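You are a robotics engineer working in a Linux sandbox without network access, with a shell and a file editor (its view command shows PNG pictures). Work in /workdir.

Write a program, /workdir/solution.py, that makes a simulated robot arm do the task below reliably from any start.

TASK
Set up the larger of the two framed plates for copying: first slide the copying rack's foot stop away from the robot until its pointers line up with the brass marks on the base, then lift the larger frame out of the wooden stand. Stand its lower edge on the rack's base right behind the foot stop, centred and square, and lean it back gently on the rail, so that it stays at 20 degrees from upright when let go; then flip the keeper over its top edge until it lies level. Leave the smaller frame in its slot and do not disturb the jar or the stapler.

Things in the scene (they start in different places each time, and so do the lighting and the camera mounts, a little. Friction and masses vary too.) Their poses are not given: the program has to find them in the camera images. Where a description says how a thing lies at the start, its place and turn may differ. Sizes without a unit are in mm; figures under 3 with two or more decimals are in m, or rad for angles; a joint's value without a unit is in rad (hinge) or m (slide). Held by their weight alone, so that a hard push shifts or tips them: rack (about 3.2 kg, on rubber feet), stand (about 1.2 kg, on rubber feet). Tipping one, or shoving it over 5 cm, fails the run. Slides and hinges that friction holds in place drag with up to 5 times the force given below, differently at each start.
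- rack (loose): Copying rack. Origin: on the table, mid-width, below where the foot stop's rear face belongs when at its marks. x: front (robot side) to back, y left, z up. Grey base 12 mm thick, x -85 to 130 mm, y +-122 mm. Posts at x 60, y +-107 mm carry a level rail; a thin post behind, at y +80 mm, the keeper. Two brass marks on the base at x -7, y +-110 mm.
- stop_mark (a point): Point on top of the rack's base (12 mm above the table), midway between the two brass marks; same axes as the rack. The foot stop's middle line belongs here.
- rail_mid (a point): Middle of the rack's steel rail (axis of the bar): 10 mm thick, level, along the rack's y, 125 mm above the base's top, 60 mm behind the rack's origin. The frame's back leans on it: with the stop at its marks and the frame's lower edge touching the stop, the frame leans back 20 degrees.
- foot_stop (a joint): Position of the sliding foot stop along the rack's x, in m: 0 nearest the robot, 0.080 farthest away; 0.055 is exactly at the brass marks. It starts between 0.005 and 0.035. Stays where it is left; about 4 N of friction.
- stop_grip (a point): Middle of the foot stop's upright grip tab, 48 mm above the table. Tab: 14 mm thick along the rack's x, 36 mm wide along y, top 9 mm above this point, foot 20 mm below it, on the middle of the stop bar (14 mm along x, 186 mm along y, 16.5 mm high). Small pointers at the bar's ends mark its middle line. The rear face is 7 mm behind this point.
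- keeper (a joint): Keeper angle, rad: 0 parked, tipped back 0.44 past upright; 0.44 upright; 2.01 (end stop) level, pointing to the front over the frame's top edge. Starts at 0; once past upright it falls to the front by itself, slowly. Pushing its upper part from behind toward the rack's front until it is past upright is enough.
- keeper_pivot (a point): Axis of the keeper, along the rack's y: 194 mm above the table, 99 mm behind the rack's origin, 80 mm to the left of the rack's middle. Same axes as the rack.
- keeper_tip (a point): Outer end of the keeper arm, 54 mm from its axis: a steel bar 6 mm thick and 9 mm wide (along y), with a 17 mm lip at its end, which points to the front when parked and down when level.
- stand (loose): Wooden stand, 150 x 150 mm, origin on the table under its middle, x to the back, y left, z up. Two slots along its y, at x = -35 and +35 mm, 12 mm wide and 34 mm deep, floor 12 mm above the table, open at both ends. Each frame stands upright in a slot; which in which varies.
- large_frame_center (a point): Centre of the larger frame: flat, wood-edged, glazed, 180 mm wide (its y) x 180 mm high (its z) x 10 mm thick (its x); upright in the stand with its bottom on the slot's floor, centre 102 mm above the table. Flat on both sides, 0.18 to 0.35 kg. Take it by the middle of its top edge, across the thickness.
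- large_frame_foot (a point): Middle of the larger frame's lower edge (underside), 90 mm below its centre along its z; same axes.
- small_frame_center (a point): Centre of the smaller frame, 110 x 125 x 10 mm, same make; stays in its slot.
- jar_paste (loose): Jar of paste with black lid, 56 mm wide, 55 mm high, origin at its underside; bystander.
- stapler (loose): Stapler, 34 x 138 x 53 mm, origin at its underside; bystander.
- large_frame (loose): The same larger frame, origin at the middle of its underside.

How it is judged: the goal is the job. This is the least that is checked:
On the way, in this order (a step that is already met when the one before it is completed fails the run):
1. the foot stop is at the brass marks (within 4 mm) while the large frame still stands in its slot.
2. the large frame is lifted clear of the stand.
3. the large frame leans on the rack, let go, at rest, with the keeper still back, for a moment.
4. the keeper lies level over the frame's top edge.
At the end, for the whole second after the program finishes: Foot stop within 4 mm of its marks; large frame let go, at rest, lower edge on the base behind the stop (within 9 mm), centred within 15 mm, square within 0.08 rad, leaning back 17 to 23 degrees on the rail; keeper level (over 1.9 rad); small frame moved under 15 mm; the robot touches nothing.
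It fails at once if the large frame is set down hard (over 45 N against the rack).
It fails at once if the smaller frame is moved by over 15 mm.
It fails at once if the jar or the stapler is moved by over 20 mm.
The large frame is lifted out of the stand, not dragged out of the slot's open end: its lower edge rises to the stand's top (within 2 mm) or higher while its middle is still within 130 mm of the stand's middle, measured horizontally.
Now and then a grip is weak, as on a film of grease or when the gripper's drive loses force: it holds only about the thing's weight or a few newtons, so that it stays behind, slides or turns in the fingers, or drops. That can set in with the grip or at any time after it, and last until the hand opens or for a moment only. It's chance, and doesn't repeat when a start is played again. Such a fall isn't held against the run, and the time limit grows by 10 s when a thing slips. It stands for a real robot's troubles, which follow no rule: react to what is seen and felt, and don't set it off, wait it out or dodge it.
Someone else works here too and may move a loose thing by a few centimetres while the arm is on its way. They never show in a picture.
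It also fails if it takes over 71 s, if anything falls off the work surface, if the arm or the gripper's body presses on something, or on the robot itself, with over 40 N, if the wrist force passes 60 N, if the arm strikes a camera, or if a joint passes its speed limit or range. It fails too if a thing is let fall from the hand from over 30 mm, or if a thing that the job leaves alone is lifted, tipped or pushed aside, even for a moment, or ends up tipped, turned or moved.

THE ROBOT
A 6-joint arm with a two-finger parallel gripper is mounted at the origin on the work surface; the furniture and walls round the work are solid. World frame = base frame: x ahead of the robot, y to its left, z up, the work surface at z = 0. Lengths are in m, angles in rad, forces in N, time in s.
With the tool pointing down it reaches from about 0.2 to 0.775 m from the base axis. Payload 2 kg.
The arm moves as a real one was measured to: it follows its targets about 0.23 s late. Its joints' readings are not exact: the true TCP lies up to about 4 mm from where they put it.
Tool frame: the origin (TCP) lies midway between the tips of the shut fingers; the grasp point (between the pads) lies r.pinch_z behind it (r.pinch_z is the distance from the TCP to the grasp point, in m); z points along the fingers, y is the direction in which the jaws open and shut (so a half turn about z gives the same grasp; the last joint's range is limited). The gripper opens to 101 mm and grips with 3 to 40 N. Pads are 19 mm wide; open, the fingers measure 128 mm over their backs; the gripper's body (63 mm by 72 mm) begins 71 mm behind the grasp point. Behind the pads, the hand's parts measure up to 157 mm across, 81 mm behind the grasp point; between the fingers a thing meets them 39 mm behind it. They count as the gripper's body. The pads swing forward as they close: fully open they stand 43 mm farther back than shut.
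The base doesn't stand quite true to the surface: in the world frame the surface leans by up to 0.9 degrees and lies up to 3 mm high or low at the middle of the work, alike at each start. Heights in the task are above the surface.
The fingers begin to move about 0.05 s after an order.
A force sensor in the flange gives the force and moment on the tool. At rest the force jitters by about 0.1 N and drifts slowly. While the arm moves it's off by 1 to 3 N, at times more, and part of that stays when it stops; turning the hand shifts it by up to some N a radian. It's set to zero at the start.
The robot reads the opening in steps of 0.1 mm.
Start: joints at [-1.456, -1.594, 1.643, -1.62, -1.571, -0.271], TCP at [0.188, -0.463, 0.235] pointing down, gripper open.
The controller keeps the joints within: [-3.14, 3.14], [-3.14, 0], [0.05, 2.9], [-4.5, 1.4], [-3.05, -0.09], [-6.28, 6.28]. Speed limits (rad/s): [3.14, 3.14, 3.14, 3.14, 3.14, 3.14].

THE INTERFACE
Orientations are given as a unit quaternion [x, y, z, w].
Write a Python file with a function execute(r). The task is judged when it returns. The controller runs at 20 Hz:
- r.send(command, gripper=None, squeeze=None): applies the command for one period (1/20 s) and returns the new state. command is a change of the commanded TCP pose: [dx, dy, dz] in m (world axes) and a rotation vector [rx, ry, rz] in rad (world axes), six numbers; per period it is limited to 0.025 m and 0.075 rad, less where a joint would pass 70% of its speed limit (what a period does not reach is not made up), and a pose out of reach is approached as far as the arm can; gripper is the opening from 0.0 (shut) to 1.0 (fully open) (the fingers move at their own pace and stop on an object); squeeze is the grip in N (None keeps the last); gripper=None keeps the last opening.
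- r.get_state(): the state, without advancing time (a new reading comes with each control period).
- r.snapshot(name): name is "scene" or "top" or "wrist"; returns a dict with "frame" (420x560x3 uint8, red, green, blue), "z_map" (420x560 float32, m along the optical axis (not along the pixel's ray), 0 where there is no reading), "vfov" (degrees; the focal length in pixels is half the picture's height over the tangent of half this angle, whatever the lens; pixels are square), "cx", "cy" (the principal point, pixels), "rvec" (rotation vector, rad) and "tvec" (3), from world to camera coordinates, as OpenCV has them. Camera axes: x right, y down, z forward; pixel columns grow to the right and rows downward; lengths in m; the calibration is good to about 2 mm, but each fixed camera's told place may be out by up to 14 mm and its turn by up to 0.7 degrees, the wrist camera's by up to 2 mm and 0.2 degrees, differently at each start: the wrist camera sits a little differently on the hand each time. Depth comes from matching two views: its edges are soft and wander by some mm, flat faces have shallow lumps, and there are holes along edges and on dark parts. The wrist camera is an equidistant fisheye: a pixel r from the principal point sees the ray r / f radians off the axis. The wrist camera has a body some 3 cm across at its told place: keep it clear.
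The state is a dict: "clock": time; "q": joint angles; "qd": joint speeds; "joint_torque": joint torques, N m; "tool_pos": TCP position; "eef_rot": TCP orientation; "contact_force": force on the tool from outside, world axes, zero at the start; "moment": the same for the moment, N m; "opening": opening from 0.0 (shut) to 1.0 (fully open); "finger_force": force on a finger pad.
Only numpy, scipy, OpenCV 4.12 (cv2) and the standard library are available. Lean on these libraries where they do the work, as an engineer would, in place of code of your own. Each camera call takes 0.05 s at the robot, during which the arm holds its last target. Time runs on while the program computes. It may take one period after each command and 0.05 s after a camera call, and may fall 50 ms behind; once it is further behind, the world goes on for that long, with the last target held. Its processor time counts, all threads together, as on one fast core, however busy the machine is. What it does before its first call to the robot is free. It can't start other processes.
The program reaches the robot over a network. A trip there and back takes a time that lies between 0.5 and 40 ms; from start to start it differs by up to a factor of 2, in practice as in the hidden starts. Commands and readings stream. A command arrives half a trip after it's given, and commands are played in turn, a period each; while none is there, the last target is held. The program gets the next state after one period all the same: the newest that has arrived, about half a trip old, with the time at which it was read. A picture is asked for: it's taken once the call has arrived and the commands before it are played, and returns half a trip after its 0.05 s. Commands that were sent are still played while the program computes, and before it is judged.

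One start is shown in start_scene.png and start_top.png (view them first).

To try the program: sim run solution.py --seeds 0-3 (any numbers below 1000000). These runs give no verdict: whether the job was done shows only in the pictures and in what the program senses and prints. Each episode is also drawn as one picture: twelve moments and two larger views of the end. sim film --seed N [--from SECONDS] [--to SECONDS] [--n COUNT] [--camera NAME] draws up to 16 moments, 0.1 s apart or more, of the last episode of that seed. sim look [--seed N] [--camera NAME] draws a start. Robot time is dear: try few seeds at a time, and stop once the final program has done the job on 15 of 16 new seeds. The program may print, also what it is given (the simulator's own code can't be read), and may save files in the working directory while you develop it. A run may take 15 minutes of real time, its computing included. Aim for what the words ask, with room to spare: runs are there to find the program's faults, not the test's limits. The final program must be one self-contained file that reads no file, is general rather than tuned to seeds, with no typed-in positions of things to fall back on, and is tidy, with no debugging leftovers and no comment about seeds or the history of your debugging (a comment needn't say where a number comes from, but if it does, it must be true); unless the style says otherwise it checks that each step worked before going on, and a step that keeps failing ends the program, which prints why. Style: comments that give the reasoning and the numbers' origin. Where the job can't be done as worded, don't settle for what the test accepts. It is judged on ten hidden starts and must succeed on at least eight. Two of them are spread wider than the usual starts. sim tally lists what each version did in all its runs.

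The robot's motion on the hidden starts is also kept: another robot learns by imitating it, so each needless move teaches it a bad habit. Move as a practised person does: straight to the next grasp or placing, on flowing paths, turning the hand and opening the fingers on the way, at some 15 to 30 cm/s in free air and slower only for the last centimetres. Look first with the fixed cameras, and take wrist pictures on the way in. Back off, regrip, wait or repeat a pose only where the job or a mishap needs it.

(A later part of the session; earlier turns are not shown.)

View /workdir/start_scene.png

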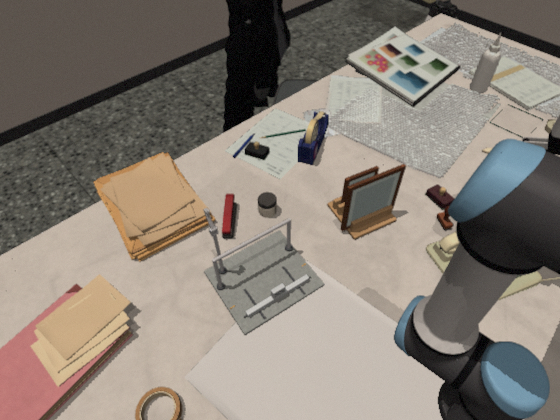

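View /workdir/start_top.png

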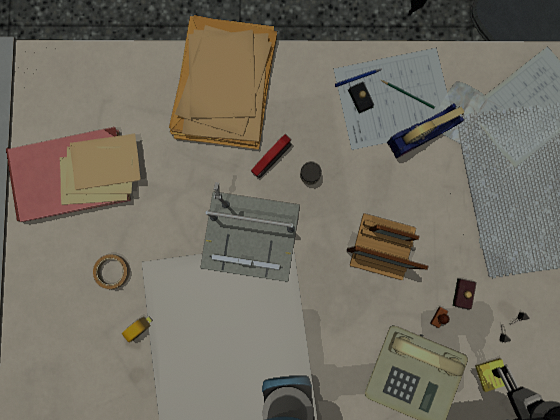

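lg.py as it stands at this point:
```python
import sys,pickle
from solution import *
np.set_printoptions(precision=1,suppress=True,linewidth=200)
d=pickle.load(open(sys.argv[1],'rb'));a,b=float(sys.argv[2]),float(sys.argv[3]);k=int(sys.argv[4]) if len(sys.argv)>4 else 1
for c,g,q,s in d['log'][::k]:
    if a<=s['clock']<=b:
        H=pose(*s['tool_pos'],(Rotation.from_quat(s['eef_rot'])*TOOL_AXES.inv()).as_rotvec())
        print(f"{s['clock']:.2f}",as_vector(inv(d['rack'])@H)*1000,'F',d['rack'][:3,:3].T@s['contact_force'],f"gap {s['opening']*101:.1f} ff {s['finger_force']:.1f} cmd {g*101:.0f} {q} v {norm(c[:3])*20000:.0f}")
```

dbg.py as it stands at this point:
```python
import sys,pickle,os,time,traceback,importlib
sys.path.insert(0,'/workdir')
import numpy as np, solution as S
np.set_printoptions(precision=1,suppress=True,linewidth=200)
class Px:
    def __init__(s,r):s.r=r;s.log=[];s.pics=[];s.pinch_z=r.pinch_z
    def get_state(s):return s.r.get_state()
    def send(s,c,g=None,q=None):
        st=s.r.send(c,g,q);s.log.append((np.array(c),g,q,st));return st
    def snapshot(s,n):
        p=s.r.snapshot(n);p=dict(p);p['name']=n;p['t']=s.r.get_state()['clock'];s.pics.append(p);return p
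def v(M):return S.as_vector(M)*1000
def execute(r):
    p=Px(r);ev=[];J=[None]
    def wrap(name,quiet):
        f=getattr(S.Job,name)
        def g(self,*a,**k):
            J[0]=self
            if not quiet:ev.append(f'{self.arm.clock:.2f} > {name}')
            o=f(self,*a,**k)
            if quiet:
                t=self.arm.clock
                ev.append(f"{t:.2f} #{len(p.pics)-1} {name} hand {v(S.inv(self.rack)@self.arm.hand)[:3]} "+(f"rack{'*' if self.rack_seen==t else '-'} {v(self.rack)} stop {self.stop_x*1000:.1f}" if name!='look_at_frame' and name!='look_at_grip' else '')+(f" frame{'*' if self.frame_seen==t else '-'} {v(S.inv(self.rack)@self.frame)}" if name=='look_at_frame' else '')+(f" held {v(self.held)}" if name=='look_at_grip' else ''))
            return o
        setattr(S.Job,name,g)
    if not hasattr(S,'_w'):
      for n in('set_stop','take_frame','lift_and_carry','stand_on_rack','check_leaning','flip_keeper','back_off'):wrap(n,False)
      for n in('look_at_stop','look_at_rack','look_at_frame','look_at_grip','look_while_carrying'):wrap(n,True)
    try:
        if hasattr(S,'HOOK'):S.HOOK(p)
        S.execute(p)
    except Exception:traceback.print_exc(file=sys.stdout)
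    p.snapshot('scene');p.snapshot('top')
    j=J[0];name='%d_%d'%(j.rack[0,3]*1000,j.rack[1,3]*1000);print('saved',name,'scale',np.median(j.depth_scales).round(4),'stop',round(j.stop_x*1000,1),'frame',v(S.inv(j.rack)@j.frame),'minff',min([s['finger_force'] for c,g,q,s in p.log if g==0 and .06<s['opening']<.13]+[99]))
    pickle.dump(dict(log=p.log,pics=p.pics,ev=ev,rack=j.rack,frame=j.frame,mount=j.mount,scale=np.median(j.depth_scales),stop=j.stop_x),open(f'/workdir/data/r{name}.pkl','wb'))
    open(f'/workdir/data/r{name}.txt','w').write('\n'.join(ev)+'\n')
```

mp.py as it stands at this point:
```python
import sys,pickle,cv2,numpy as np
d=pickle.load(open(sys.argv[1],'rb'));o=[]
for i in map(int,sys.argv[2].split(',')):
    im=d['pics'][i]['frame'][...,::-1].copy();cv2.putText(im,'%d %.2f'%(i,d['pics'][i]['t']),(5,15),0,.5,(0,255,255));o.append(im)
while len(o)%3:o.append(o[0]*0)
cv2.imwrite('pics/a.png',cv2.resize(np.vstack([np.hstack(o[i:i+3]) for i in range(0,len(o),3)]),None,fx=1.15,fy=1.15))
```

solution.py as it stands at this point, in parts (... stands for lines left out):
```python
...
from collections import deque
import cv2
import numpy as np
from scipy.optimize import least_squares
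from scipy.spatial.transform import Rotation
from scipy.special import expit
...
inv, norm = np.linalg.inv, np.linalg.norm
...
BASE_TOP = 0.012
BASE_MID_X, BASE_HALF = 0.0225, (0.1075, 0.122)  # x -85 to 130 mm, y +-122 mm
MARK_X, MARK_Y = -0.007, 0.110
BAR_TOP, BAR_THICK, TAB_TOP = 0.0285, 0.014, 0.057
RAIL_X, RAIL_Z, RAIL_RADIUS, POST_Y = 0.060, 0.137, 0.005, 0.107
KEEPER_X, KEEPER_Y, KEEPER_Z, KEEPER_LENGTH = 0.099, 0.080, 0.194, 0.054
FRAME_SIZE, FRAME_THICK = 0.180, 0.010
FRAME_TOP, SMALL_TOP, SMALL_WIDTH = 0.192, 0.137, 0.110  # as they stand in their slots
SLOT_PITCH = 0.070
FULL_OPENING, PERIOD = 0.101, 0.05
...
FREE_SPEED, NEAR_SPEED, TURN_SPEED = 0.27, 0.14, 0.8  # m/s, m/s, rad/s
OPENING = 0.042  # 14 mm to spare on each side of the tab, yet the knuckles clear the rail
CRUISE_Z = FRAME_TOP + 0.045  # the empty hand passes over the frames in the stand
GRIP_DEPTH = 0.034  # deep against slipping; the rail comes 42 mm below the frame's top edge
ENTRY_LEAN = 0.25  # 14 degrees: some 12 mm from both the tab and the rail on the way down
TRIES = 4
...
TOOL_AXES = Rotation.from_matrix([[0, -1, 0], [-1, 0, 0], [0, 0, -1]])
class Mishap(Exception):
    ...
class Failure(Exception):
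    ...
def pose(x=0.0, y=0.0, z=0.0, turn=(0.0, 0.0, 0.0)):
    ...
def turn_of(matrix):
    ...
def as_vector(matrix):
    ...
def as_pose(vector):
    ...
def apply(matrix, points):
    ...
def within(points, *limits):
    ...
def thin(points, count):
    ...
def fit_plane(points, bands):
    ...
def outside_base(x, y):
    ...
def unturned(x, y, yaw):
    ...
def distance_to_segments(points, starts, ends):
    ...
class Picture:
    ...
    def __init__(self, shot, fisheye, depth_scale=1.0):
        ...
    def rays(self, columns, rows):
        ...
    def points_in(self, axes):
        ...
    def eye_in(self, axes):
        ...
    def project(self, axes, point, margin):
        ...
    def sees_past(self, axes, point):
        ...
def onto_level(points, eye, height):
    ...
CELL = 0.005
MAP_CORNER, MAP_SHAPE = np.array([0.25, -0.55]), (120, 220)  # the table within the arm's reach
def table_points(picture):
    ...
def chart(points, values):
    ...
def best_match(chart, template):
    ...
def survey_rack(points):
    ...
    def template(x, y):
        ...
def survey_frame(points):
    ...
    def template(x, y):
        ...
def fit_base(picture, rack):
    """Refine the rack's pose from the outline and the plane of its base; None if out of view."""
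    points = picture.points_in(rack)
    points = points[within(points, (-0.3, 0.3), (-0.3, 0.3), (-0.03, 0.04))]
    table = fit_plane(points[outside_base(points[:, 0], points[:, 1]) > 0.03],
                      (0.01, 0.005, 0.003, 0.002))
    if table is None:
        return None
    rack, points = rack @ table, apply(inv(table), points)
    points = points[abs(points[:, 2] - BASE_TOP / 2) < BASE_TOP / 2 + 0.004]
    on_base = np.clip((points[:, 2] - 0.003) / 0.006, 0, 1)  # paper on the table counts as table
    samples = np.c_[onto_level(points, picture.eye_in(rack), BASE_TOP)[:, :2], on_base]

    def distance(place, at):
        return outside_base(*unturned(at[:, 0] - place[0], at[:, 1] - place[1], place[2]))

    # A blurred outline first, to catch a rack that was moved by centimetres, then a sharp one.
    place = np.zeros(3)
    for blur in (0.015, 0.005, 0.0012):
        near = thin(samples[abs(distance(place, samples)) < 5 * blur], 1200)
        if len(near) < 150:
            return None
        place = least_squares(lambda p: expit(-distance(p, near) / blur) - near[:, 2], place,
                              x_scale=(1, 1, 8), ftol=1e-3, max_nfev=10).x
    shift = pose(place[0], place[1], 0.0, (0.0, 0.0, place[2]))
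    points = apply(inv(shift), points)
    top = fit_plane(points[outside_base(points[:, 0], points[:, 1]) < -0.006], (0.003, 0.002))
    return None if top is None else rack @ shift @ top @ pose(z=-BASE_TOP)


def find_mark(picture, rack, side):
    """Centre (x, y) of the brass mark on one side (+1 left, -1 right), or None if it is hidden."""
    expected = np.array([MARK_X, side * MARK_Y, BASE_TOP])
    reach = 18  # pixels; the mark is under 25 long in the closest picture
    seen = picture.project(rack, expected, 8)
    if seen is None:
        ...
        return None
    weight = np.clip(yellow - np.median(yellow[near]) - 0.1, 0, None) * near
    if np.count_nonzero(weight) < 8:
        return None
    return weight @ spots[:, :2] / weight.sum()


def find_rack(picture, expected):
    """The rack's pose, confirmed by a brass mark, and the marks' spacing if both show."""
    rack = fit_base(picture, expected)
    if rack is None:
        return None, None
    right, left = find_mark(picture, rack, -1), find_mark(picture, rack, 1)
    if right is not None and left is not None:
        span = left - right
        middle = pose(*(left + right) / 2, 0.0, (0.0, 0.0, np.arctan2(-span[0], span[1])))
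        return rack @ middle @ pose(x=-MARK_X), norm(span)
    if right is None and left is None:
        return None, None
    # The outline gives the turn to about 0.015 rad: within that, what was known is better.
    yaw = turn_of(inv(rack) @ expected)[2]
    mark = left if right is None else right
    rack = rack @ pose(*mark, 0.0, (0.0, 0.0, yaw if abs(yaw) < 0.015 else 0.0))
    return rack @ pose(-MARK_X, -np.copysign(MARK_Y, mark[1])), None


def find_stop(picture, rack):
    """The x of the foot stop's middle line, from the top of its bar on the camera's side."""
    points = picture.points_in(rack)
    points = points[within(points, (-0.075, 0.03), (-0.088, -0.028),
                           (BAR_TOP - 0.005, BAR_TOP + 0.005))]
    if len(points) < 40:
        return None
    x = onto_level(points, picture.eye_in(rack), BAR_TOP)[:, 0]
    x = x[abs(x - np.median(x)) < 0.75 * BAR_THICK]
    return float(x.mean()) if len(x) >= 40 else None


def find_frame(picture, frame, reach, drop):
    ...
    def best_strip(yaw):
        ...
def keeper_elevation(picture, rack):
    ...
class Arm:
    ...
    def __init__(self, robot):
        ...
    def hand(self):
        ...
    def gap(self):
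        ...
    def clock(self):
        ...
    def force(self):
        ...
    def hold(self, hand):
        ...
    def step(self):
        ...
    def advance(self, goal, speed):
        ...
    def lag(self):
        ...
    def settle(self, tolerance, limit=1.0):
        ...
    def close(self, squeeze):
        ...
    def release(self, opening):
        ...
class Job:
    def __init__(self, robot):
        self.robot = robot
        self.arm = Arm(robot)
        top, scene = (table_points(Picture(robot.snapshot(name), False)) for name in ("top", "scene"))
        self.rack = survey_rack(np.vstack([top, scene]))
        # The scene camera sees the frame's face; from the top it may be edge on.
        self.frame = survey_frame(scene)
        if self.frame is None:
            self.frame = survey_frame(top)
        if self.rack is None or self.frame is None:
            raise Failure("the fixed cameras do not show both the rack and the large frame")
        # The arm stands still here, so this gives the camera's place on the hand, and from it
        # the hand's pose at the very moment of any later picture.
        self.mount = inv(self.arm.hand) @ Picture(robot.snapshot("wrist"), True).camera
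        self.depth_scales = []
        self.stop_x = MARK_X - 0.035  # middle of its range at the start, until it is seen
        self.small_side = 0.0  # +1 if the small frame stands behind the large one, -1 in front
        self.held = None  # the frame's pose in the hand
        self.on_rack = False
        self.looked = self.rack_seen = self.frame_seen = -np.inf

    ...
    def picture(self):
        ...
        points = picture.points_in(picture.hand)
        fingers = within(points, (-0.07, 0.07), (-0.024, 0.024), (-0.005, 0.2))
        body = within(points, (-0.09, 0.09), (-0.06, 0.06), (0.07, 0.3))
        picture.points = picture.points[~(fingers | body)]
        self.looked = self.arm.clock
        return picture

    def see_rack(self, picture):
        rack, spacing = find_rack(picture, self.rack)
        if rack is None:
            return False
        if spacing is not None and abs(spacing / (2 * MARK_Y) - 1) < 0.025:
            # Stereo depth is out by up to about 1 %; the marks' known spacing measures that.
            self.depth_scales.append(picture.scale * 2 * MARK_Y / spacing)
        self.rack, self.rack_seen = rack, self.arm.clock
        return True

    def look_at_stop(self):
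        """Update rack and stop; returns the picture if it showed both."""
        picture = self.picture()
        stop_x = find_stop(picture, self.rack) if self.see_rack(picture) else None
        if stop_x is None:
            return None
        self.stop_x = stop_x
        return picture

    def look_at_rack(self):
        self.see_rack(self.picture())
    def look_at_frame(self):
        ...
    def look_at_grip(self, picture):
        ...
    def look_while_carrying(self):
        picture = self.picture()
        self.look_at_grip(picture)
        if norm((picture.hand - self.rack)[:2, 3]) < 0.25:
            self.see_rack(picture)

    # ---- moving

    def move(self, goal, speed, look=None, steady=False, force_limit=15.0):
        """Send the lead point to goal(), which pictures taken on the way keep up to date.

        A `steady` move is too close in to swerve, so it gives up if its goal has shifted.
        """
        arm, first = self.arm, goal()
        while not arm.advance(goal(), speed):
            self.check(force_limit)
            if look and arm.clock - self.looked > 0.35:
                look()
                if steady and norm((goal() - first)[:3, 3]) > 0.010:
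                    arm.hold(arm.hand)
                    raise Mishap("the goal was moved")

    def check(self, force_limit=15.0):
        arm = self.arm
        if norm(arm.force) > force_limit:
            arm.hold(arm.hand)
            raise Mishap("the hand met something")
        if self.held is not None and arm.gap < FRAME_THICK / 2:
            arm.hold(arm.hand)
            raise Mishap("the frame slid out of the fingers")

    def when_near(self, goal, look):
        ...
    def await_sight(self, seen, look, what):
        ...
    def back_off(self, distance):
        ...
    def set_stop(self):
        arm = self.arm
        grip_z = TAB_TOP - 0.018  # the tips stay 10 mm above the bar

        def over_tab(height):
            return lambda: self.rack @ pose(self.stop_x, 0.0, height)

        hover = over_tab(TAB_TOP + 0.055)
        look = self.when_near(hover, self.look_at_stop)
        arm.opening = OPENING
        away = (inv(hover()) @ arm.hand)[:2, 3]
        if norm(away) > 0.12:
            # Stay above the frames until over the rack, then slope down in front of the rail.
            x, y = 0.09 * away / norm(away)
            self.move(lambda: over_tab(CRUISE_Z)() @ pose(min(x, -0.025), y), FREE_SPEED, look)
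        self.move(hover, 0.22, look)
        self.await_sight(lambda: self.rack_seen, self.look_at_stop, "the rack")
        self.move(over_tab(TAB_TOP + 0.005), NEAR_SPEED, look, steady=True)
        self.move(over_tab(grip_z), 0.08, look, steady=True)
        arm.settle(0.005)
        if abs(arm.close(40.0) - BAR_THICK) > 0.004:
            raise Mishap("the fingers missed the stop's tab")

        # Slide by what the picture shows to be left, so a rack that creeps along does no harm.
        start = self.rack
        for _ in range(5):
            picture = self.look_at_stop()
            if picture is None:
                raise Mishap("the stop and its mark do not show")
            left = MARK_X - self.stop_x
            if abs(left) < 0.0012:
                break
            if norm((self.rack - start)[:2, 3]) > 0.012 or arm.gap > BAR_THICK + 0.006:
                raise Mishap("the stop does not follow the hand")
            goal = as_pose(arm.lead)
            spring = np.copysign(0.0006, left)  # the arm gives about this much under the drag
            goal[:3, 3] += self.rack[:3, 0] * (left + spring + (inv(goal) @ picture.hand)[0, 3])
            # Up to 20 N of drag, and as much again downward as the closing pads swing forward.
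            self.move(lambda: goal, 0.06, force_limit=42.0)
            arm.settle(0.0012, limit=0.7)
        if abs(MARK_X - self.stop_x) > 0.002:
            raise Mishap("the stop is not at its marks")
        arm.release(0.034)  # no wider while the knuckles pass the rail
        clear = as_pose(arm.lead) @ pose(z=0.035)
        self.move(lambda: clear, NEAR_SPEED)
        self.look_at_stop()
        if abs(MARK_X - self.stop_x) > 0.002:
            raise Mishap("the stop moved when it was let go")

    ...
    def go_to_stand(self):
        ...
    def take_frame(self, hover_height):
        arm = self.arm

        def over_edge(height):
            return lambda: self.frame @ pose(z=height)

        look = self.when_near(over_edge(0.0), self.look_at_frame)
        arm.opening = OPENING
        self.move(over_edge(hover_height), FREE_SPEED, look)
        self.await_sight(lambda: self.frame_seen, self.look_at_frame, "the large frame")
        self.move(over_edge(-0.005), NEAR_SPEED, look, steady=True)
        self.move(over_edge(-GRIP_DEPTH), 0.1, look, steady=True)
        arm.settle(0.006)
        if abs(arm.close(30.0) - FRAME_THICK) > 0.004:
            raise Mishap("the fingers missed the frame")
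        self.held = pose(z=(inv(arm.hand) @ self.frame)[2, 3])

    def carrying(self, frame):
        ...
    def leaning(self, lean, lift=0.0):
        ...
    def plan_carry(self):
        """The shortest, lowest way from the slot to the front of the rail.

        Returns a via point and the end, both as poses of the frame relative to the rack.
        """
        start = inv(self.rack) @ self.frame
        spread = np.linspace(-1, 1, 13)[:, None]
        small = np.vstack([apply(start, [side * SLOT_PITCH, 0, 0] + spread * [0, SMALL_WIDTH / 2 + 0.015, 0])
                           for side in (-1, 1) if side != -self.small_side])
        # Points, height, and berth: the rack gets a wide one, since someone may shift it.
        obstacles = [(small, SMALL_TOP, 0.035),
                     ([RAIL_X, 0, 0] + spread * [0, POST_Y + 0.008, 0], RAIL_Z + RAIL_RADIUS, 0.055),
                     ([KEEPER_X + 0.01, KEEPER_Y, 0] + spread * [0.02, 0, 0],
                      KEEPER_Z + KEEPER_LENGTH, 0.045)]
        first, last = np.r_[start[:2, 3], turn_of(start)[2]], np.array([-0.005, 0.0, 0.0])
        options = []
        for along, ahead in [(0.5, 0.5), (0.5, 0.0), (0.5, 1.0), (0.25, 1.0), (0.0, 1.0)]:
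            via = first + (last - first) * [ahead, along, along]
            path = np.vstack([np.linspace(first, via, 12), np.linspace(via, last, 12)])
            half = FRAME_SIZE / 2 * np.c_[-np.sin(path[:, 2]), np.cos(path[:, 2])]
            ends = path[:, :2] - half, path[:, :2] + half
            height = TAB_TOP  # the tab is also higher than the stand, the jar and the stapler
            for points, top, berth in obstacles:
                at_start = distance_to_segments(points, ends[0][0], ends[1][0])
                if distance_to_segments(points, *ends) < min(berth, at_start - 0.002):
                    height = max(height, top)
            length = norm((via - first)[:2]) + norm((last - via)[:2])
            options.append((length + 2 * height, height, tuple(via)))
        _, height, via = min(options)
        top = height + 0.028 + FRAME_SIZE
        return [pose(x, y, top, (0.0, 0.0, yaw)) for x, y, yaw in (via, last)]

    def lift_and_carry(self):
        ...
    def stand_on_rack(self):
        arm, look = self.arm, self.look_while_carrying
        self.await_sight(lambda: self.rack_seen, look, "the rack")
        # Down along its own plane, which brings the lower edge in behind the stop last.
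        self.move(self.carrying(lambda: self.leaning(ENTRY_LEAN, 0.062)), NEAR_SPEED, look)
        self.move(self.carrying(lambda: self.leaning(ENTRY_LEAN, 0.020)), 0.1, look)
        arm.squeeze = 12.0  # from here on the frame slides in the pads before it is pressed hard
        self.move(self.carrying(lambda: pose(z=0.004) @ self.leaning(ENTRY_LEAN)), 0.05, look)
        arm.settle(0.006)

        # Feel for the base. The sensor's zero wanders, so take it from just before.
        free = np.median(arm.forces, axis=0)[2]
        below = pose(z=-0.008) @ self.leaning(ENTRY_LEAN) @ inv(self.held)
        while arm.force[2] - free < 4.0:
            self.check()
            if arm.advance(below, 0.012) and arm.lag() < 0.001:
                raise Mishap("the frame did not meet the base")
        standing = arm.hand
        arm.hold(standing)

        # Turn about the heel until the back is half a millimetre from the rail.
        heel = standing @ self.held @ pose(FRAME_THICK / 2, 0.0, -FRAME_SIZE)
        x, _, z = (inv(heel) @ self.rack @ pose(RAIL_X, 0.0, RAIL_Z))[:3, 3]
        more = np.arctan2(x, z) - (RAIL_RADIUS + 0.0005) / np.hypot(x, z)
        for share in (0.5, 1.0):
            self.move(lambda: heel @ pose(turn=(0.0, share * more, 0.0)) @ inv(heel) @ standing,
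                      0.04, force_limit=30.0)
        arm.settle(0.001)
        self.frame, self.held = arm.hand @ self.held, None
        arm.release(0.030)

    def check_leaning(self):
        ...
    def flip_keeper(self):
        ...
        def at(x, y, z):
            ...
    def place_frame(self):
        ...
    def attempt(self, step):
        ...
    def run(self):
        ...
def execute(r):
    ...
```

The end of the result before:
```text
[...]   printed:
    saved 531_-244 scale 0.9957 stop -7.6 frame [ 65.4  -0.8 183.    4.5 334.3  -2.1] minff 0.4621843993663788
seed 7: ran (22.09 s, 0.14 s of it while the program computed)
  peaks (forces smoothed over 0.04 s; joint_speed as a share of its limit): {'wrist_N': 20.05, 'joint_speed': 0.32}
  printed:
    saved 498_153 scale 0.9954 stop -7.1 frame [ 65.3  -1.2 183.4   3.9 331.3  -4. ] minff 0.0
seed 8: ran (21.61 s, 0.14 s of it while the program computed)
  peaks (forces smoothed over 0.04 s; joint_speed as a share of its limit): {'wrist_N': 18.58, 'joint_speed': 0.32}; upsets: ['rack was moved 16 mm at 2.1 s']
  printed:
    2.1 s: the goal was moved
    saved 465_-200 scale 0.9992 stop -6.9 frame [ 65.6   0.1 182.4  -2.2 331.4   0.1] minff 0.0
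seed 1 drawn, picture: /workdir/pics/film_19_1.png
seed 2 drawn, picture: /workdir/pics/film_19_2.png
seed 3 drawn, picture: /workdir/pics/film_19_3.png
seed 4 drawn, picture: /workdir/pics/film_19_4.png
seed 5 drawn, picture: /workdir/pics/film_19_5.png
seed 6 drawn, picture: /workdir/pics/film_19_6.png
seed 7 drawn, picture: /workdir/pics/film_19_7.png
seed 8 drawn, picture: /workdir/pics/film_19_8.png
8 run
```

```bash
cd /workdir; head -16 data/r596*.txt; head -14 data/r465*.txt; cat data/r505*.txt; python3 lg.py data/r596_-175.pkl 1.8 5 2; python3 lg.py data/r505_94.pkl 14 16.5 2; sim tally
```

View /workdir/pics/film_19_1.png

```text
0.00 > set_stop
1.56 #3 look_at_stop hand [-174.2 -160.8  231.9] rack* [ 581.1 -169.4    2.   -13.     3.  -166.7] stop -38.5
1.91 #4 look_at_stop hand [-123.6  -98.2  233.7] rack* [ 580.9 -169.2    2.1  -11.8    2.7 -166.7] stop -39.2
2.26 #5 look_at_stop hand [-89.7 -57.4 213.3] rack* [ 580.8 -168.5    2.   -12.8    2.2 -168. ] stop -38.1
2.66 #6 look_at_stop hand [-76.4 -17.4 154.1] rack* [ 597.  -177.4    3.1  -11.8    2.1 -167.3] stop -37.7
2.66 > back_off
3.01 > set_stop
3.06 #7 look_at_stop hand [-73.5 -14.4 156.9] rack* [ 597.  -177.4    2.9  -12.1    2.8 -166.9] stop -37.9
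3.41 #8 look_at_stop hand [-70.3 -14.8 175.8] rack* [ 597.1 -177.4    3.2  -11.4    2.7 -167.2] stop -37.4
3.77 #9 look_at_stop hand [-48.3  -5.3 134.2] rack* [ 597.  -177.2    2.9  -11.3    2.2 -166.9] stop -36.9
4.17 #10 look_at_stop hand [-37.2  -0.7  84. ] rack* [ 596.8 -176.9    2.7  -11.3    2.3 -167. ] stop -36.5
5.07 #11 look_at_stop hand [-36.6  -0.1  39.9] rack* [ 597.  -176.9    2.5  -11.8    1.5 -166.9] stop -37.0
6.22 #12 look_at_stop hand [-7.1 -0.  39.8] rack* [ 597.1 -176.8    2.4  -11.     1.6 -167. ] stop -7.7
6.72 #13 look_at_stop hand [-6.  -0.2 44.4] rack* [ 596.9 -176.7    2.5  -11.4    1.8 -167. ] stop -7.5
7.42 > take_frame
8.22 #14 look_at_frame hand [-31.5 182.  234.9]  frame- [-45.4 389.9 194.   11.5  -1.5 117. ]
0.00 > set_stop
1.00 #3 look_at_stop hand [-210.8 -151.9  230. ] rack* [ 458.7 -215.8    3.1  -12.3    4.7  100. ] stop -44.1
1.35 #4 look_at_stop hand [-149.4  -97.7  231.9] rack* [ 458.5 -215.7    3.5  -12.3    5.7  100. ] stop -42.5
1.75 #5 look_at_stop hand [-101.5  -51.6  212.9] rack* [ 458.1 -215.2    3.6  -12.2    4.9  100. ] stop -41.6
2.15 #6 look_at_stop hand [-75.5 -32.5 154.7] rack* [ 466.1 -202.4    3.7  -11.5    5.4  111.3] stop -40.4
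2.15 > back_off
2.50 > set_stop
2.55 #7 look_at_stop hand [-71.7 -29.9 157. ] rack* [ 465.9 -202.5    4.   -11.4    5.1  111.4] stop -40.3
2.91 #8 look_at_stop hand [-69.7 -28.  176.3] rack* [ 465.8 -202.4    4.2  -11.2    4.8  110.8] stop -40.4
3.26 #9 look_at_stop hand [-50.6 -10.5 135.2] rack* [ 465.9 -202.1    4.   -11.2    5.4  111.4] stop -40.1
3.66 #10 look_at_stop hand [-40.5  -0.8  84. ] rack* [ 465.8 -202.2    3.9  -11.4    4.6  111.3] stop -39.9
4.56 #11 look_at_stop hand [-40.2   0.1  39.6] rack* [ 466.  -202.4    3.9  -10.8    4.1  111.3] stop -39.7
5.71 #12 look_at_stop hand [-7.9  0.1 39.6] rack* [ 466.  -202.1    3.8  -11.8    4.   111.3] stop -7.3
6.22 #13 look_at_stop hand [-7.  -0.1 44.2] rack* [ 466.  -202.1    3.9  -11.3    4.   111.3] stop -6.9
0.00 > set_stop
2.12 #3 look_at_stop hand [-167.1 -166.8  236.6] rack- [497.5  97.5   0.    0.    0.  200. ] stop -42.0
2.48 #4 look_at_stop hand [-122.9 -101.1  231.7] rack* [505.3  93.2   2.4 -10.8   1.  176.9] stop -46.2
2.83 #5 look_at_stop hand [-89.8 -55.4 203.1] rack* [505.1  93.3   2.2 -10.3   1.9 177.3] stop -46.0
3.23 #6 look_at_stop hand [-60.7 -19.4 144.5] rack* [504.9  93.6   1.9  -9.5   2.1 178.2] stop -45.1
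3.58 #7 look_at_stop hand [-46.7  -2.5  97.3] rack* [504.8  93.9   1.6  -9.2   1.3 178.3] stop -45.2
4.58 #8 look_at_stop hand [-45.6   0.1  39.7] rack* [504.9  93.8   1.5  -8.9   0.7 178.3] stop -44.6
5.88 #9 look_at_stop hand [-8.4  0.1 39.7] rack* [504.8  93.9   1.2  -9.    0.4 178.3] stop -7.3
6.33 #10 look_at_stop hand [-7.4 -0.1 42.2] rack* [504.6  94.    1.3  -8.5   1.1 178.3] stop -7.1
7.03 > take_frame
7.17 #11 look_at_frame hand [-19.1 -45.2 185.8]  frame- [-111.9 -242.1  188.5    8.6   -0.6 -278.3]
7.53 #12 look_at_frame hand [-39.2 -91.4 226.6]  frame* [-114.3 -243.   192.4    0.    -0.  -322.1]
7.88 #13 look_at_frame hand [ -72.2 -160.8  236.4]  frame* [-114.3 -242.2  192.7    0.    -0.  -312.7]
8.28 #14 look_at_frame hand [-106.9 -229.3  240.4]  frame* [-114.2 -239.7  192.7   -0.    -0.  -310.1]
8.68 #15 look_at_frame hand [-113.8 -241.   205. ]  frame* [-114.3 -240.2  192.9   -0.    -0.  -312. ]
9.58 > lift_and_carry
10.13 #16 look_at_grip hand [-114.3 -240.3  188.6]  held [ 1.1 -0.3 33.4  0.   0.   0. ]
10.53 #17 look_at_grip hand [-110.4 -230.8  225.3]  held [ 1.1 -0.3 33.3  0.   0.   0. ]
10.53 #17 look_while_carrying hand [-110.4 -230.8  225.3] rack- [504.6  94.    1.3  -8.5   1.1 178.3] stop -7.1
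10.93 #18 look_at_grip hand [ -79.8 -163.8  231.2]  held [ 1.  -0.3 33.   0.   0.   0. ]
10.93 #18 look_while_carrying hand [ -79.8 -163.8  231.2] rack- [504.6  94.    1.3  -8.5   1.1 178.3] stop -7.1
11.29 #19 look_at_grip hand [-50.  -97.8 231.5]  held [ 1.  -0.3 33.3  0.   0.   0. ]
11.29 #19 look_while_carrying hand [-50.  -97.8 231.5] rack- [504.6  94.    1.3  -8.5   1.1 178.3] stop -7.1
11.49 > stand_on_rack
11.54 #20 look_at_grip hand [-30.8 -55.3 231.6]  held [ 1.  -0.2 33.3  0.   0.   0. ]
11.54 #20 look_while_carrying hand [-30.8 -55.3 231.6] rack- [504.6  94.    1.3  -8.5   1.1 178.3] stop -7.1
11.64 #21 look_at_grip hand [-23.1 -38.5 231.7]  held [ 1.  -0.4 33.3  0.   0.   0. ]
11.64 #21 look_while_carrying hand [-23.1 -38.5 231.7] rack- [504.6  94.    1.3  -8.5   1.1 178.3] stop -7.1
11.74 #22 look_at_grip hand [-17.3 -25.3 231.6]  held [ 1.2 -0.3 33.3  0.   0.   0. ]
11.74 #22 look_while_carrying hand [-17.3 -25.3 231.6] rack- [504.6  94.    1.3  -8.5   1.1 178.3] stop -7.1
11.84 #23 look_at_grip hand [-13.2 -15.8 231.6]  held [ 1.  -0.3 33.3  0.   0.   0. ]
11.84 #23 look_while_carrying hand [-13.2 -15.8 231.6] rack- [504.6  94.    1.3  -8.5   1.1 178.3] stop -7.1
11.94 #24 look_at_grip hand [-10.2  -9.1 231.6]  held [ 1.  -0.3 33.1  0.   0.   0. ]
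11.94 #24 look_while_carrying hand [-10.2  -9.1 231.6] rack- [504.6  94.    1.3  -8.5   1.1 178.3] stop -7.1
12.04 #25 look_at_grip hand [ -8.2  -4.5 231.5]  held [ 1.1 -0.3 33.3  0.   0.   0. ]
12.04 #25 look_while_carrying hand [ -9.   -4.4 231. ] rack* [505.3  93.9   1.8  -8.9   1.4 178.3] stop -7.1
12.44 #26 look_at_grip hand [  1.4   0.2 229.3]  held [ 1.1 -0.3 33.3  0.   0.   0. ]
12.44 #26 look_while_carrying hand [  1.7  -0.  229.7] rack* [505.2  94.2   1.4  -8.8   0.7 178.3] stop -7.1
12.80 #27 look_at_grip hand [ 35.6  -0.1 221.4]  held [ 1.  -0.3 33.1  0.   0.   0. ]
12.80 #27 look_while_carrying hand [ 35.6  -0.3 222.2] rack* [505.1  94.3   0.6  -9.4   0.7 178.3] stop -7.1
13.20 #28 look_at_grip hand [ 50.5   0.1 199.9]  held [ 1.1 -0.4 33.4  0.   0.   0. ]
13.20 #28 look_while_carrying hand [ 50.7   0.  200.4] rack* [504.9  94.2   0.1  -9.4   1.  178.3] stop -7.1
15.50 > check_leaning
16.00 #29 look_at_frame hand [ 61.2   0.2 174.4]  frame* [ 65.6  -0.3 182.9   7.1 334.2  -2.6]
16.00 > flip_keeper
16.35 #30 look_at_rack hand [ 75.4   0.7 203.8] rack* [504.8  94.3  -0.3  -9.6   0.5 178.3] stop -7.1
16.75 #31 look_at_rack hand [106.7   8.5 219.9] rack* [505.   94.6   0.3  -7.7   1.  177.2] stop -7.1
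17.10 #32 look_at_rack hand [140.1  31.8 226.2] rack* [505.   94.9   0.3  -8.9   0.7 178.2] stop -7.1
1.86 [-146.8 -102.8  233.3   10.2   -2.   120.6] F [-0.2 -1.3 -0.7] gap 42.0 ff 0.0 cmd 42 30.0 v 183
2.01 [-128.2  -79.   231.7    5.6   -1.1   62.3] F [-2.1  0.5 -1. ] gap 42.0 ff 0.0 cmd 42 30.0 v 178
2.11 [-119.3  -67.4  227.8    2.6   -0.7   34.3] F [ 0.3 -1.4 -0.7] gap 42.0 ff 0.0 cmd 42 30.0 v 220
2.21 [-110.9  -57.4  219.2    0.7   -0.6   16.6] F [-0.9  0.7  0.3] gap 42.0 ff 0.0 cmd 42 30.0 v 220
2.36 [-98.4 -43.3 198.6  -0.1   0.1   5.2] F [-0.4  0.2 -0.5] gap 42.0 ff 0.0 cmd 42 30.0 v 220
2.46 [-91.5 -35.7 185.6  -0.3   0.    2.4] F [-1.2 -1.7 -0.1] gap 42.0 ff 0.0 cmd 42 30.0 v 220
2.56 [-84.  -27.6 170.9  -0.5  -0.2   0.9] F [-0.4 -1.1  1.4] gap 42.0 ff 0.0 cmd 42 30.0 v 220
2.66 [-75.8 -19.  154.8  -0.4  -0.2   0.2] F [-1.7 -0.5 -1. ] gap 42.0 ff 0.0 cmd 42 30.0 v 167
2.81 [-66.4  -8.  134.1   0.2   0.9  -0. ] F [ 0.1  0.  -3.1] gap 42.0 ff 0.0 cmd 42 30.0 v 441
2.91 [-68.3 -10.  138.8   0.5   1.8   0.3] F [-1.2  0.2 -1.8] gap 42.0 ff 0.0 cmd 42 30.0 v 93
3.01 [-71.5 -14.5 151.3  -0.3   0.1   0. ] F [-0.8 -1.4 -0.2] gap 42.0 ff 0.0 cmd 42 30.0 v 133
3.16 [-74.  -17.6 169.   -0.6  -0.6  -0. ] F [ 0.1 -1.2  1. ] gap 42.0 ff 0.0 cmd 42 30.0 v 40
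3.26 [-74.  -18.  176.6  -0.7  -0.8   0.1] F [-0.6 -1.3 -0.4] gap 42.0 ff 0.0 cmd 42 30.0 v 113
3.36 [-71.7 -17.2 178.6  -0.8  -1.3   0.1] F [-0.6 -1.2  1.2] gap 42.0 ff 0.0 cmd 42 30.0 v 220
3.52 [-63.3 -13.6 166.4  -0.4  -0.7   0. ] F [0.6 0.6 0.6] gap 42.0 ff 0.0 cmd 42 30.0 v 220
3.62 [-57.6 -11.  155.5  -0.3  -0.4   0.1] F [-1.3 -2.   1. ] gap 42.0 ff 0.0 cmd 42 30.0 v 183
3.72 [-50.9  -8.1 142.1  -0.1  -0.4  -0. ] F [-0.4 -1.8  1.1] gap 42.0 ff 0.0 cmd 42 30.0 v 154
3.87 [-42.5  -4.4 120.1   0.5   0.3  -0.1] F [-0.3 -1.   0.8] gap 42.0 ff 0.0 cmd 42 30.0 v 130
3.97 [-39.3  -2.9 108.5   0.7   0.2  -0.2] F [ 0.1 -0.2  0.3] gap 42.0 ff 0.0 cmd 42 30.0 v 140
4.07 [-37.6  -2.2  96.5   0.7  -0.1  -0.2] F [ 1.4 -0.9 -0.7] gap 42.0 ff 0.0 cmd 42 30.0 v 111
4.17 [-36.8  -1.8  84.3   0.8  -0.1  -0.2] F [-2.6 -0.6  0.3] gap 42.0 ff 0.0 cmd 42 30.0 v 91
4.32 [-36.4  -1.5  69.    0.9  -0.1  -0.1] F [-0.1 -0.4  0.5] gap 42.0 ff 0.0 cmd 42 30.0 v 71
4.42 [-36.3  -1.4  61.4   0.9  -0.3  -0.1] F [-0.9 -1.3  0.2] gap 42.0 ff 0.0 cmd 42 30.0 v 64
4.52 [-36.2  -1.3  54.1   0.9  -0.3  -0.1] F [-1.3 -0.7  1.3] gap 42.0 ff 0.0 cmd 42 30.0 v 37
4.62 [-36.2  -1.2  47.9   0.9  -0.2  -0.1] F [ 0.1 -1.3  1. ] gap 42.0 ff 0.0 cmd 42 30.0 v 11
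4.72 [-36.2  -1.2  43.6   0.9  -0.2  -0.1] F [ 0.4 -1.1  0.8] gap 42.0 ff 0.0 cmd 42 30.0 v 0
4.82 [-36.2  -1.1  41.2   1.   -0.2  -0.1] F [ 0.2 -0.2 -0.1] gap 36.9 ff 0.0 cmd 0 40.0 v 0
4.92 [-36.2  -1.1  40.1   0.9  -0.3  -0.1] F [-0.  -0.9 -0. ] gap 24.3 ff 0.0 cmd 0 40.0 v 0
14.05 [ 40.3  -0.3 159.3   0.  250.9   0.2] F [ 0.3 -0.2 -2.5] gap 9.6 ff 15.1 cmd 0 12.0 v 10
14.15 [ 40.2  -0.3 158.4   0.  250.9   0.2] F [ 0.6 -0.1 -2.5] gap 9.6 ff 15.1 cmd 0 12.0 v 12
14.25 [ 40.1  -0.3 157.4   0.  250.8   0.2] F [ 0.2 -0.2 -1.9] gap 9.6 ff 15.1 cmd 0 12.0 v 12
14.35 [ 40.1  -0.3 156.3   0.  250.9   0.2] F [ 0.  -0.2 -2.4] gap 9.6 ff 15.1 cmd 0 12.0 v 12
14.45 [ 40.1  -0.3 155.1   0.  250.9   0.2] F [-0.7  0.4 -2.8] gap 9.6 ff 15.1 cmd 0 12.0 v 12
14.55 [ 40.4  -0.3 154.5  -0.2 249.5   0.2] F [ 1.3  0.6 10.3] gap 9.6 ff 16.7 cmd 0 12.0 v 50
14.65 [ 40.6  -0.3 154.5  -0.3 249.8   0.2] F [0.7 0.2 8.4] gap 9.6 ff 16.3 cmd 0 12.0 v 20
14.75 [ 41.1  -0.3 154.4  -0.1 255.2   0.2] F [0.5 0.1 3.4] gap 9.6 ff 15.9 cmd 0 12.0 v 28
14.85 [ 42.4  -0.3 154.1   0.  266.    0.2] F [-0.3  0.6  0.9] gap 9.6 ff 15.5 cmd 0 12.0 v 35
14.95 [ 44.7  -0.3 153.5   0.1 282.5   0.2] F [-0.9 -0.2 -1.8] gap 9.6 ff 15.3 cmd 0 12.0 v 23
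15.05 [ 47.3  -0.3 152.8   0.2 301.    0.1] F [-0.3  0.4 -1.8] gap 9.6 ff 15.3 cmd 0 12.0 v 15
15.15 [ 49.7  -0.3 152.1   0.2 317.4   0.2] F [-0.4 -0.7 -2.3] gap 9.6 ff 15.2 cmd 0 12.0 v 2
15.25 [ 51.3  -0.3 151.7   0.1 328.6   0.1] F [ 0.   0.2 -2.7] gap 9.6 ff 15.2 cmd 0 12.0 v 0
15.35 [ 52.1  -0.3 151.4   0.1 334.7   0.2] F [ 0.3 -0.3 -1.9] gap 9.6 ff 15.3 cmd 0 12.0 v 0
15.45 [ 52.5  -0.3 151.3   0.  337.5   0.2] F [ 0.  -0.4 -0.2] gap 14.7 ff 0.0 cmd 30 12.0 v 0
15.55 [ 52.7  -0.3 151.4  -0.1 338.5   0.2] F [ 0.  -0.3 -0.4] gap 27.3 ff 0.0 cmd 30 12.0 v 23
15.65 [ 52.9  -0.3 151.8  -0.  339.2   0.2] F [-0.2 -0.2 -0.9] gap 29.9 ff 0.0 cmd 30 12.0 v 70
15.75 [ 53.7  -0.3 154.    0.  339.4   0.2] F [-0.2  0.7 -1.9] gap 29.9 ff 0.0 cmd 30 12.0 v 117
15.85 [ 55.7  -0.4 159.5   0.1 339.1   0.2] F [-0.3 -0.1 -0.7] gap 29.9 ff 0.0 cmd 30 12.0 v 140
15.95 [ 59.   -0.4 168.5   0.1 338.3   0.2] F [ 0.3 -0.8 -0.7] gap 29.9 ff 0.0 cmd 30 12.0 v 124
16.10 [ 65.   -0.6 184.6  -0.  336.3   0.2] F [-0.6 -0.8 -0.8] gap 29.9 ff 0.0 cmd 30 12.0 v 92
16.20 [ 68.2  -0.6 192.9   0.  333.1   0.2] F [-0.7  0.5 -0.6] gap 29.9 ff 0.0 cmd 30 12.0 v 85
16.30 [ 72.4  -0.2 199.8   0.1 318.4   0. ] F [ 0.5  0.8 -0.5] gap 29.9 ff 0.0 cmd 30 12.0 v 103
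16.45 [ 81.8   1.5 207.8   0.1 262.4  -0.3] F [ 0.1  0.4 -0.4] gap 29.9 ff 0.0 cmd 30 12.0 v 123
version 1, cap.py: 8 runs, on seeds 0-7; peak wrist force 0 N, highest fall 0 mm, largest shift of a thing to be left alone 0 mm
version 2, ex1.py: 2 runs, on seeds 0,5; peak wrist force 1 N, highest fall 0 mm, largest shift of a thing to be left alone 0 mm
version 3, dbg.py: 1 runs, on seeds 0; peak wrist force 23 N, highest fall 0 mm, largest shift of a thing to be left alone 0 mm
version 4, dbg.py: 8 runs, on seeds 1-8; peak wrist force 24 N, highest fall 0 mm, largest shift of a thing to be left alone 0 mm
The program as it stands hasn't run.
```

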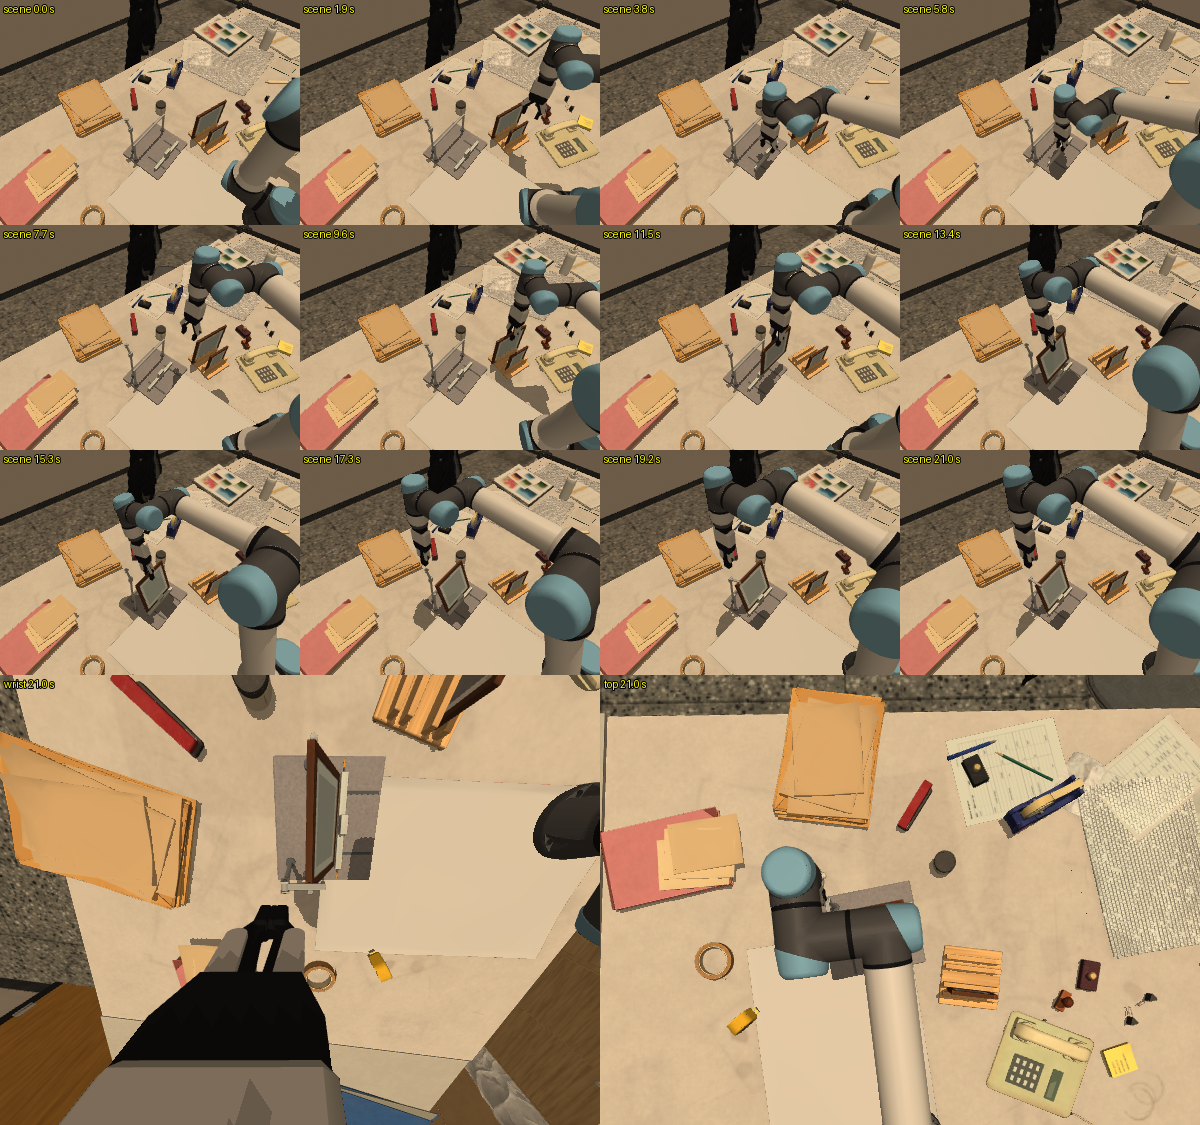

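```bash
cd /workdir; python3 - <<'E'
s=open('solution.py').read()
def rep(a,b):
    global s
    assert s.count(a)==1,(s.count(a),a)
    s=s.replace(a,b)
# outline quality
rep('''    shift = pose(place[0], place[1], 0.0, (0.0, 0.0, place[2]))
    points = apply(inv(shift), points)
''','''    shift = pose(place[0], place[1], 0.0, (0.0, 0.0, place[2]))
    points = apply(inv(shift), points)

    # Trust it if base and table meet as drawn, along edges in both directions.
    beyond = distance(place, samples)
    rim = (abs(beyond) > 0.003) & (abs(beyond) < 0.010)
    at_side = abs(points[:, 1]) - BASE_HALF[1] > abs(points[:, 0] - BASE_MID_X) - BASE_HALF[0]
    for edges in (rim & at_side, rim & ~at_side):
        inner, outer = on_base[edges & (beyond < 0)], on_base[edges & (beyond > 0)]
        if min(len(inner), len(outer)) < 25 or inner.mean() - outer.mean() < 0.6:
            return None
''')
a=s.index('def find_rack');b=s.index('def find_stop')
s=s[:a]+'''def find_rack(picture, expected):
    """The rack's pose or None, and the brass marks that showed and helped to fix it."""
    rack = fit_base(picture, expected)
    if rack is None:
        return None, []
    marks = [mark for side in (-1, 1) if (mark := find_mark(picture, rack, side)) is not None]
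    if len(marks) == 2:
        span = marks[1] - marks[0]
        middle = pose(*np.mean(marks, axis=0), 0.0, (0.0, 0.0, np.arctan2(-span[0], span[1])))
        return rack @ middle @ pose(x=-MARK_X), marks
    # The outline gives the turn to about 0.015 rad: within that, what was known is better.
    yaw = turn_of(inv(rack) @ expected)[2]
    turn = (0.0, 0.0, yaw if abs(yaw) < 0.015 else 0.0)
    if not marks:
        return rack @ pose(turn=turn), marks
    return rack @ pose(*marks[0], 0.0, turn) @ pose(-MARK_X, -np.copysign(MARK_Y, marks[0][1])), marks


'''+s[b:]
a=s.index('    def see_rack');b=s.index('    def look_at_stop')
s=s[:a]+'''    def see_rack(self, picture):
        """Update the rack's pose; True if a brass mark showed, as the fine work needs."""
        rack, marks = find_rack(picture, self.rack)
        if rack is None:
            return False
        self.rack, self.rack_seen = rack, self.arm.clock
        if marks:
            self.mark_seen = self.arm.clock
        if len(marks) == 2:
            # Stereo depth is out by up to about 1 %; the marks' known spacing measures that.
            scale = picture.scale * 2 * MARK_Y / norm(marks[1] - marks[0])
            if abs(scale - 1) < 0.025:
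                self.depth_scales.append(scale)
        return bool(marks)

'''+s[b:]
rep("self.looked = self.rack_seen = self.frame_seen = -np.inf","self.looked = self.rack_seen = self.mark_seen = self.stop_seen = self.frame_seen = -np.inf")
rep("        self.stop_x = stop_x\n","        self.stop_x, self.stop_seen = stop_x, self.arm.clock\n")
a=s.index('    def move(self');b=s.index('    def check(self')
s=s[:a]+'''    def move(self, goal, speed, look=None, force_limit=15.0):
        """Send the lead point to goal(), which pictures taken on the way keep up to date."""
        while not self.arm.advance(goal(), speed):
            self.check(force_limit)
            if look and self.arm.clock - self.looked > LOOK_EVERY:
                look()

    def reach_in(self, edge, depth, look):
        """Lower the open fingers to `depth` astride an upright edge, whose top is at edge().

        The pictures go on until the fingers are past the top. Should the edge turn out to have
        been moved, the hand waits above it until it has caught up sideways.
        """
        arm, end = self.arm, self.arm.clock + 6.0
        while True:
            x, y, z = (inv(edge()) @ arm.hand)[:3, 3]
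            # A funnel: 5 mm off at the top, and the arm makes up 4 mm for each 10 mm above that.
            aligned = np.hypot(x, y / 2) < 0.005 + 0.4 * max(z, 0.0)
            lead = (inv(edge()) @ as_pose(arm.lead))[2, 3]
            goal = edge() @ pose(z=-depth if aligned else max(lead, 0.015))
            if arm.advance(goal, NEAR_SPEED if lead > 0.015 - depth else 0.08) and aligned:
                if z < 0.005 - depth:
                    return
            self.check()
            if arm.clock > end:
                raise Mishap("the hand does not get to its goal")
            if z > 0 and arm.clock - self.looked > LOOK_EVERY:
                look()

'''+s[b:]
rep("TRIES = 4","LOOK_EVERY = 0.35  # s; each picture holds the arm's target for a period\nTRIES = 4")
rep('''        self.await_sight(lambda: self.rack_seen, self.look_at_stop, "the rack")
        self.move(over_tab(TAB_TOP + 0.005), NEAR_SPEED, look, steady=True)
        self.move(over_tab(grip_z), 0.08, look, steady=True)
        arm.settle(0.005)
''','''        self.await_sight(lambda: self.stop_seen, self.look_at_stop, "the foot stop")
        self.reach_in(over_tab(TAB_TOP), 0.018, look)  # the tips stay 10 mm above the bar
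''')
rep("        grip_z = TAB_TOP - 0.018  # the tips stay 10 mm above the bar\n","")
rep('''        self.move(over_edge(-0.005), NEAR_SPEED, look, steady=True)
        self.move(over_edge(-GRIP_DEPTH), 0.1, look, steady=True)
        arm.settle(0.006)
''','''        self.reach_in(over_edge(0.0), GRIP_DEPTH, look)
''')
rep('''        arm.squeeze = 12.0  # from here on the frame slides in the pads before it is pressed hard
''','''        self.await_sight(lambda: self.mark_seen, look, "a brass mark")
''')
rep("arm.close(30.0)","arm.close(22.0)")
rep("np.array([-0.005, 0.0, 0.0])","np.array([0.003, 0.0, 0.0])")
rep("RAIL_Z + RAIL_RADIUS, 0.055)","RAIL_Z + RAIL_RADIUS, 0.05)")
open('solution.py','w').write(s)
d=open('dbg.py').read()
d=d.replace("p=s.r.snapshot(n);p=dict(p);p['name']=n;p['t']=s.r.get_state()['clock'];s.pics.append(p);return p","p=s.r.snapshot(n);q=dict(p);q['name']=n;q['t']=s.r.get_state()['clock'];q['z_map']=(p['z_map']*1e4).clip(0,65535).astype(np.uint16);s.pics.append(q);return p")
d=d.replace("pickle.dump(dict(log=p.log,pics=p.pics,","[pickle.dump(p.pics[i:i+40],open(f'/workdir/data/p{name}.{i//40}','wb')) for i in range(0,len(p.pics),40)]\n    pickle.dump(dict(log=p.log,")
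d=d.replace(",'minff',min([s['finger_force'] for c,g,q,s in p.log if g==0 and .06<s['opening']<.13]+[99]))",")")
open('dbg.py','w').write(d)
open('ld.py','w').write('''import pickle,glob,numpy as np
def load(n):
    d=pickle.load(open(f'data/r{n}.pkl','rb'));d['pics']=sum((pickle.load(open(f,'rb')) for f in sorted(glob.glob(f'data/p{n}.*'))),[])
    for p in d['pics']:p['z_map']=p['z_map'].astype(np.float32)/1e4
    return d
''')
m=open('mp.py').read().replace("d=pickle.load(open(sys.argv[1],'rb'))","from ld import load;d=load(sys.argv[1])");open('mp.py','w').write(m)
m=open('lg.py').read().replace("open(sys.argv[1],'rb')","open(f'data/r{sys.argv[1]}.pkl','rb')");open('lg.py','w').write(m)
E
rm data/r*; sim run dbg.py --seeds 8-19 | grep -v drawn
```

```text
seed 8: ran (20.57 s, 0.17 s of it while the program computed)
  peaks (forces smoothed over 0.04 s; joint_speed as a share of its limit): {'wrist_N': 15.85, 'joint_speed': 0.31}; upsets: ['rack was moved 16 mm at 2.1 s']
  printed:
    saved 465_-200 scale 0.9998 stop -6.8 frame [ 65.9   0.2 183.1   4.7 328.4  -5.6]
seed 9: ran (22.39 s, 0.21 s of it while the program computed)
  peaks (forces smoothed over 0.04 s; joint_speed as a share of its limit): {'wrist_N': 18.88, 'joint_speed': 0.31}; upsets: ['rack was moved 22 mm at 3.5 s']
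  printed:
    saved 424_227 scale 1.0038 stop -6.5 frame [ 65.7  -0.5 183.7   1.1 330.3  -0.3]
seed 10: ran (20.88 s, 0.18 s of it while the program computed)
  peaks (forces smoothed over 0.04 s; joint_speed as a share of its limit): {'wrist_N': 18.92, 'joint_speed': 0.35}
  printed:
    saved 557_-265 scale 1.0001 stop -7.4 frame [ 64.9  -1.2 182.4  10.9 335.8 -10.7]
seed 11: ran (20.9 s, 0.2 s of it while the program computed)
  peaks (forces smoothed over 0.04 s; joint_speed as a share of its limit): {'wrist_N': 17.67, 'joint_speed': 0.36}
  printed:
    saved 530_-260 scale 1.002 stop -7.0 frame [ 65.7   0.8 183.    5.2 334.3  -7.8]
seed 12: ran (23.87 s, 0.23 s of it while the program computed)
  peaks (forces smoothed over 0.04 s; joint_speed as a share of its limit): {'wrist_N': 13.52, 'joint_speed': 0.31}
  printed:
    10.6 s: the frame slid out of the fingers
    saved 525_154 scale 1.005 stop -7.1 frame [ 65.6  -1.4 182.5 -10.5 330.9  -5.7]
seed 13: ran (21.57 s, 0.11 s of it while the program computed)
  peaks (forces smoothed over 0.04 s; joint_speed as a share of its limit): {'wrist_N': 24.31, 'joint_speed': 0.3}; upsets: ['rack was moved 32 mm at 3.0 s']
  printed:
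    saved 507_179 scale 1.0037 stop -7.6 frame [ 65.7   0.2 182.3  -5.1 336.6   2.2]
seed 14: ran (21.52 s, 0.18 s of it while the program computed)
  peaks (forces smoothed over 0.04 s; joint_speed as a share of its limit): {'wrist_N': 20.6, 'joint_speed': 0.33}
  printed:
    saved 576_113 scale 1.005 stop -7.3 frame [ 65.1  -1.1 183.4   6.6 333.3  -0.6]
seed 15: ran (19.86 s, 0.11 s of it while the program computed)
  peaks (forces smoothed over 0.04 s; joint_speed as a share of its limit): {'wrist_N': 22.19, 'joint_speed': 0.35}
  printed:
    saved 460_-206 scale 1.0005 stop -7.1 frame [ 65.6  -0.8 181.2   1.7 337.3  -1.9]
seed 16: ran (22.16 s, 0.21 s of it while the program computed)
  peaks (forces smoothed over 0.04 s; joint_speed as a share of its limit): {'wrist_N': 18.21, 'joint_speed': 0.3}; upsets: ['rack was moved 20 mm at 2.8 s']
  printed:
    saved 563_128 scale 0.9989 stop -7.1 frame [ 66.1   0.2 182.7   3.9 332.6  -0.7]
seed 17: ran (21.23 s, 0.19 s of it while the program computed)
  peaks (forces smoothed over 0.04 s; joint_speed as a share of its limit): {'wrist_N': 22.34, 'joint_speed': 0.31}
  printed:
    saved 462_-174 scale 1.0015 stop -7.3 frame [ 65.8  -0.3 182.7   8.8 335.8  -0.9]
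seed 18: ran (21.42 s, 0.14 s of it while the program computed)
  peaks (forces smoothed over 0.04 s; joint_speed as a share of its limit): {'wrist_N': 21.3, 'joint_speed': 0.33}; upsets: ['rack was moved 35 mm at 3.3 s']
  printed:
    saved 522_216 scale 1.0067 stop -7.5 frame [ 66.4  -0.4 183.2   1.6 337.    0.4]
seed 19: ran (21.94 s, 0.16 s of it while the program computed)
  peaks (forces smoothed over 0.04 s; joint_speed as a share of its limit): {'wrist_N': 12.0, 'joint_speed': 0.31}
  printed:
    saved 510_110 scale 1.0016 stop -6.7 frame [ 65.4  -1.8 182.6   6.1 334.8   0.5]
12 run
```

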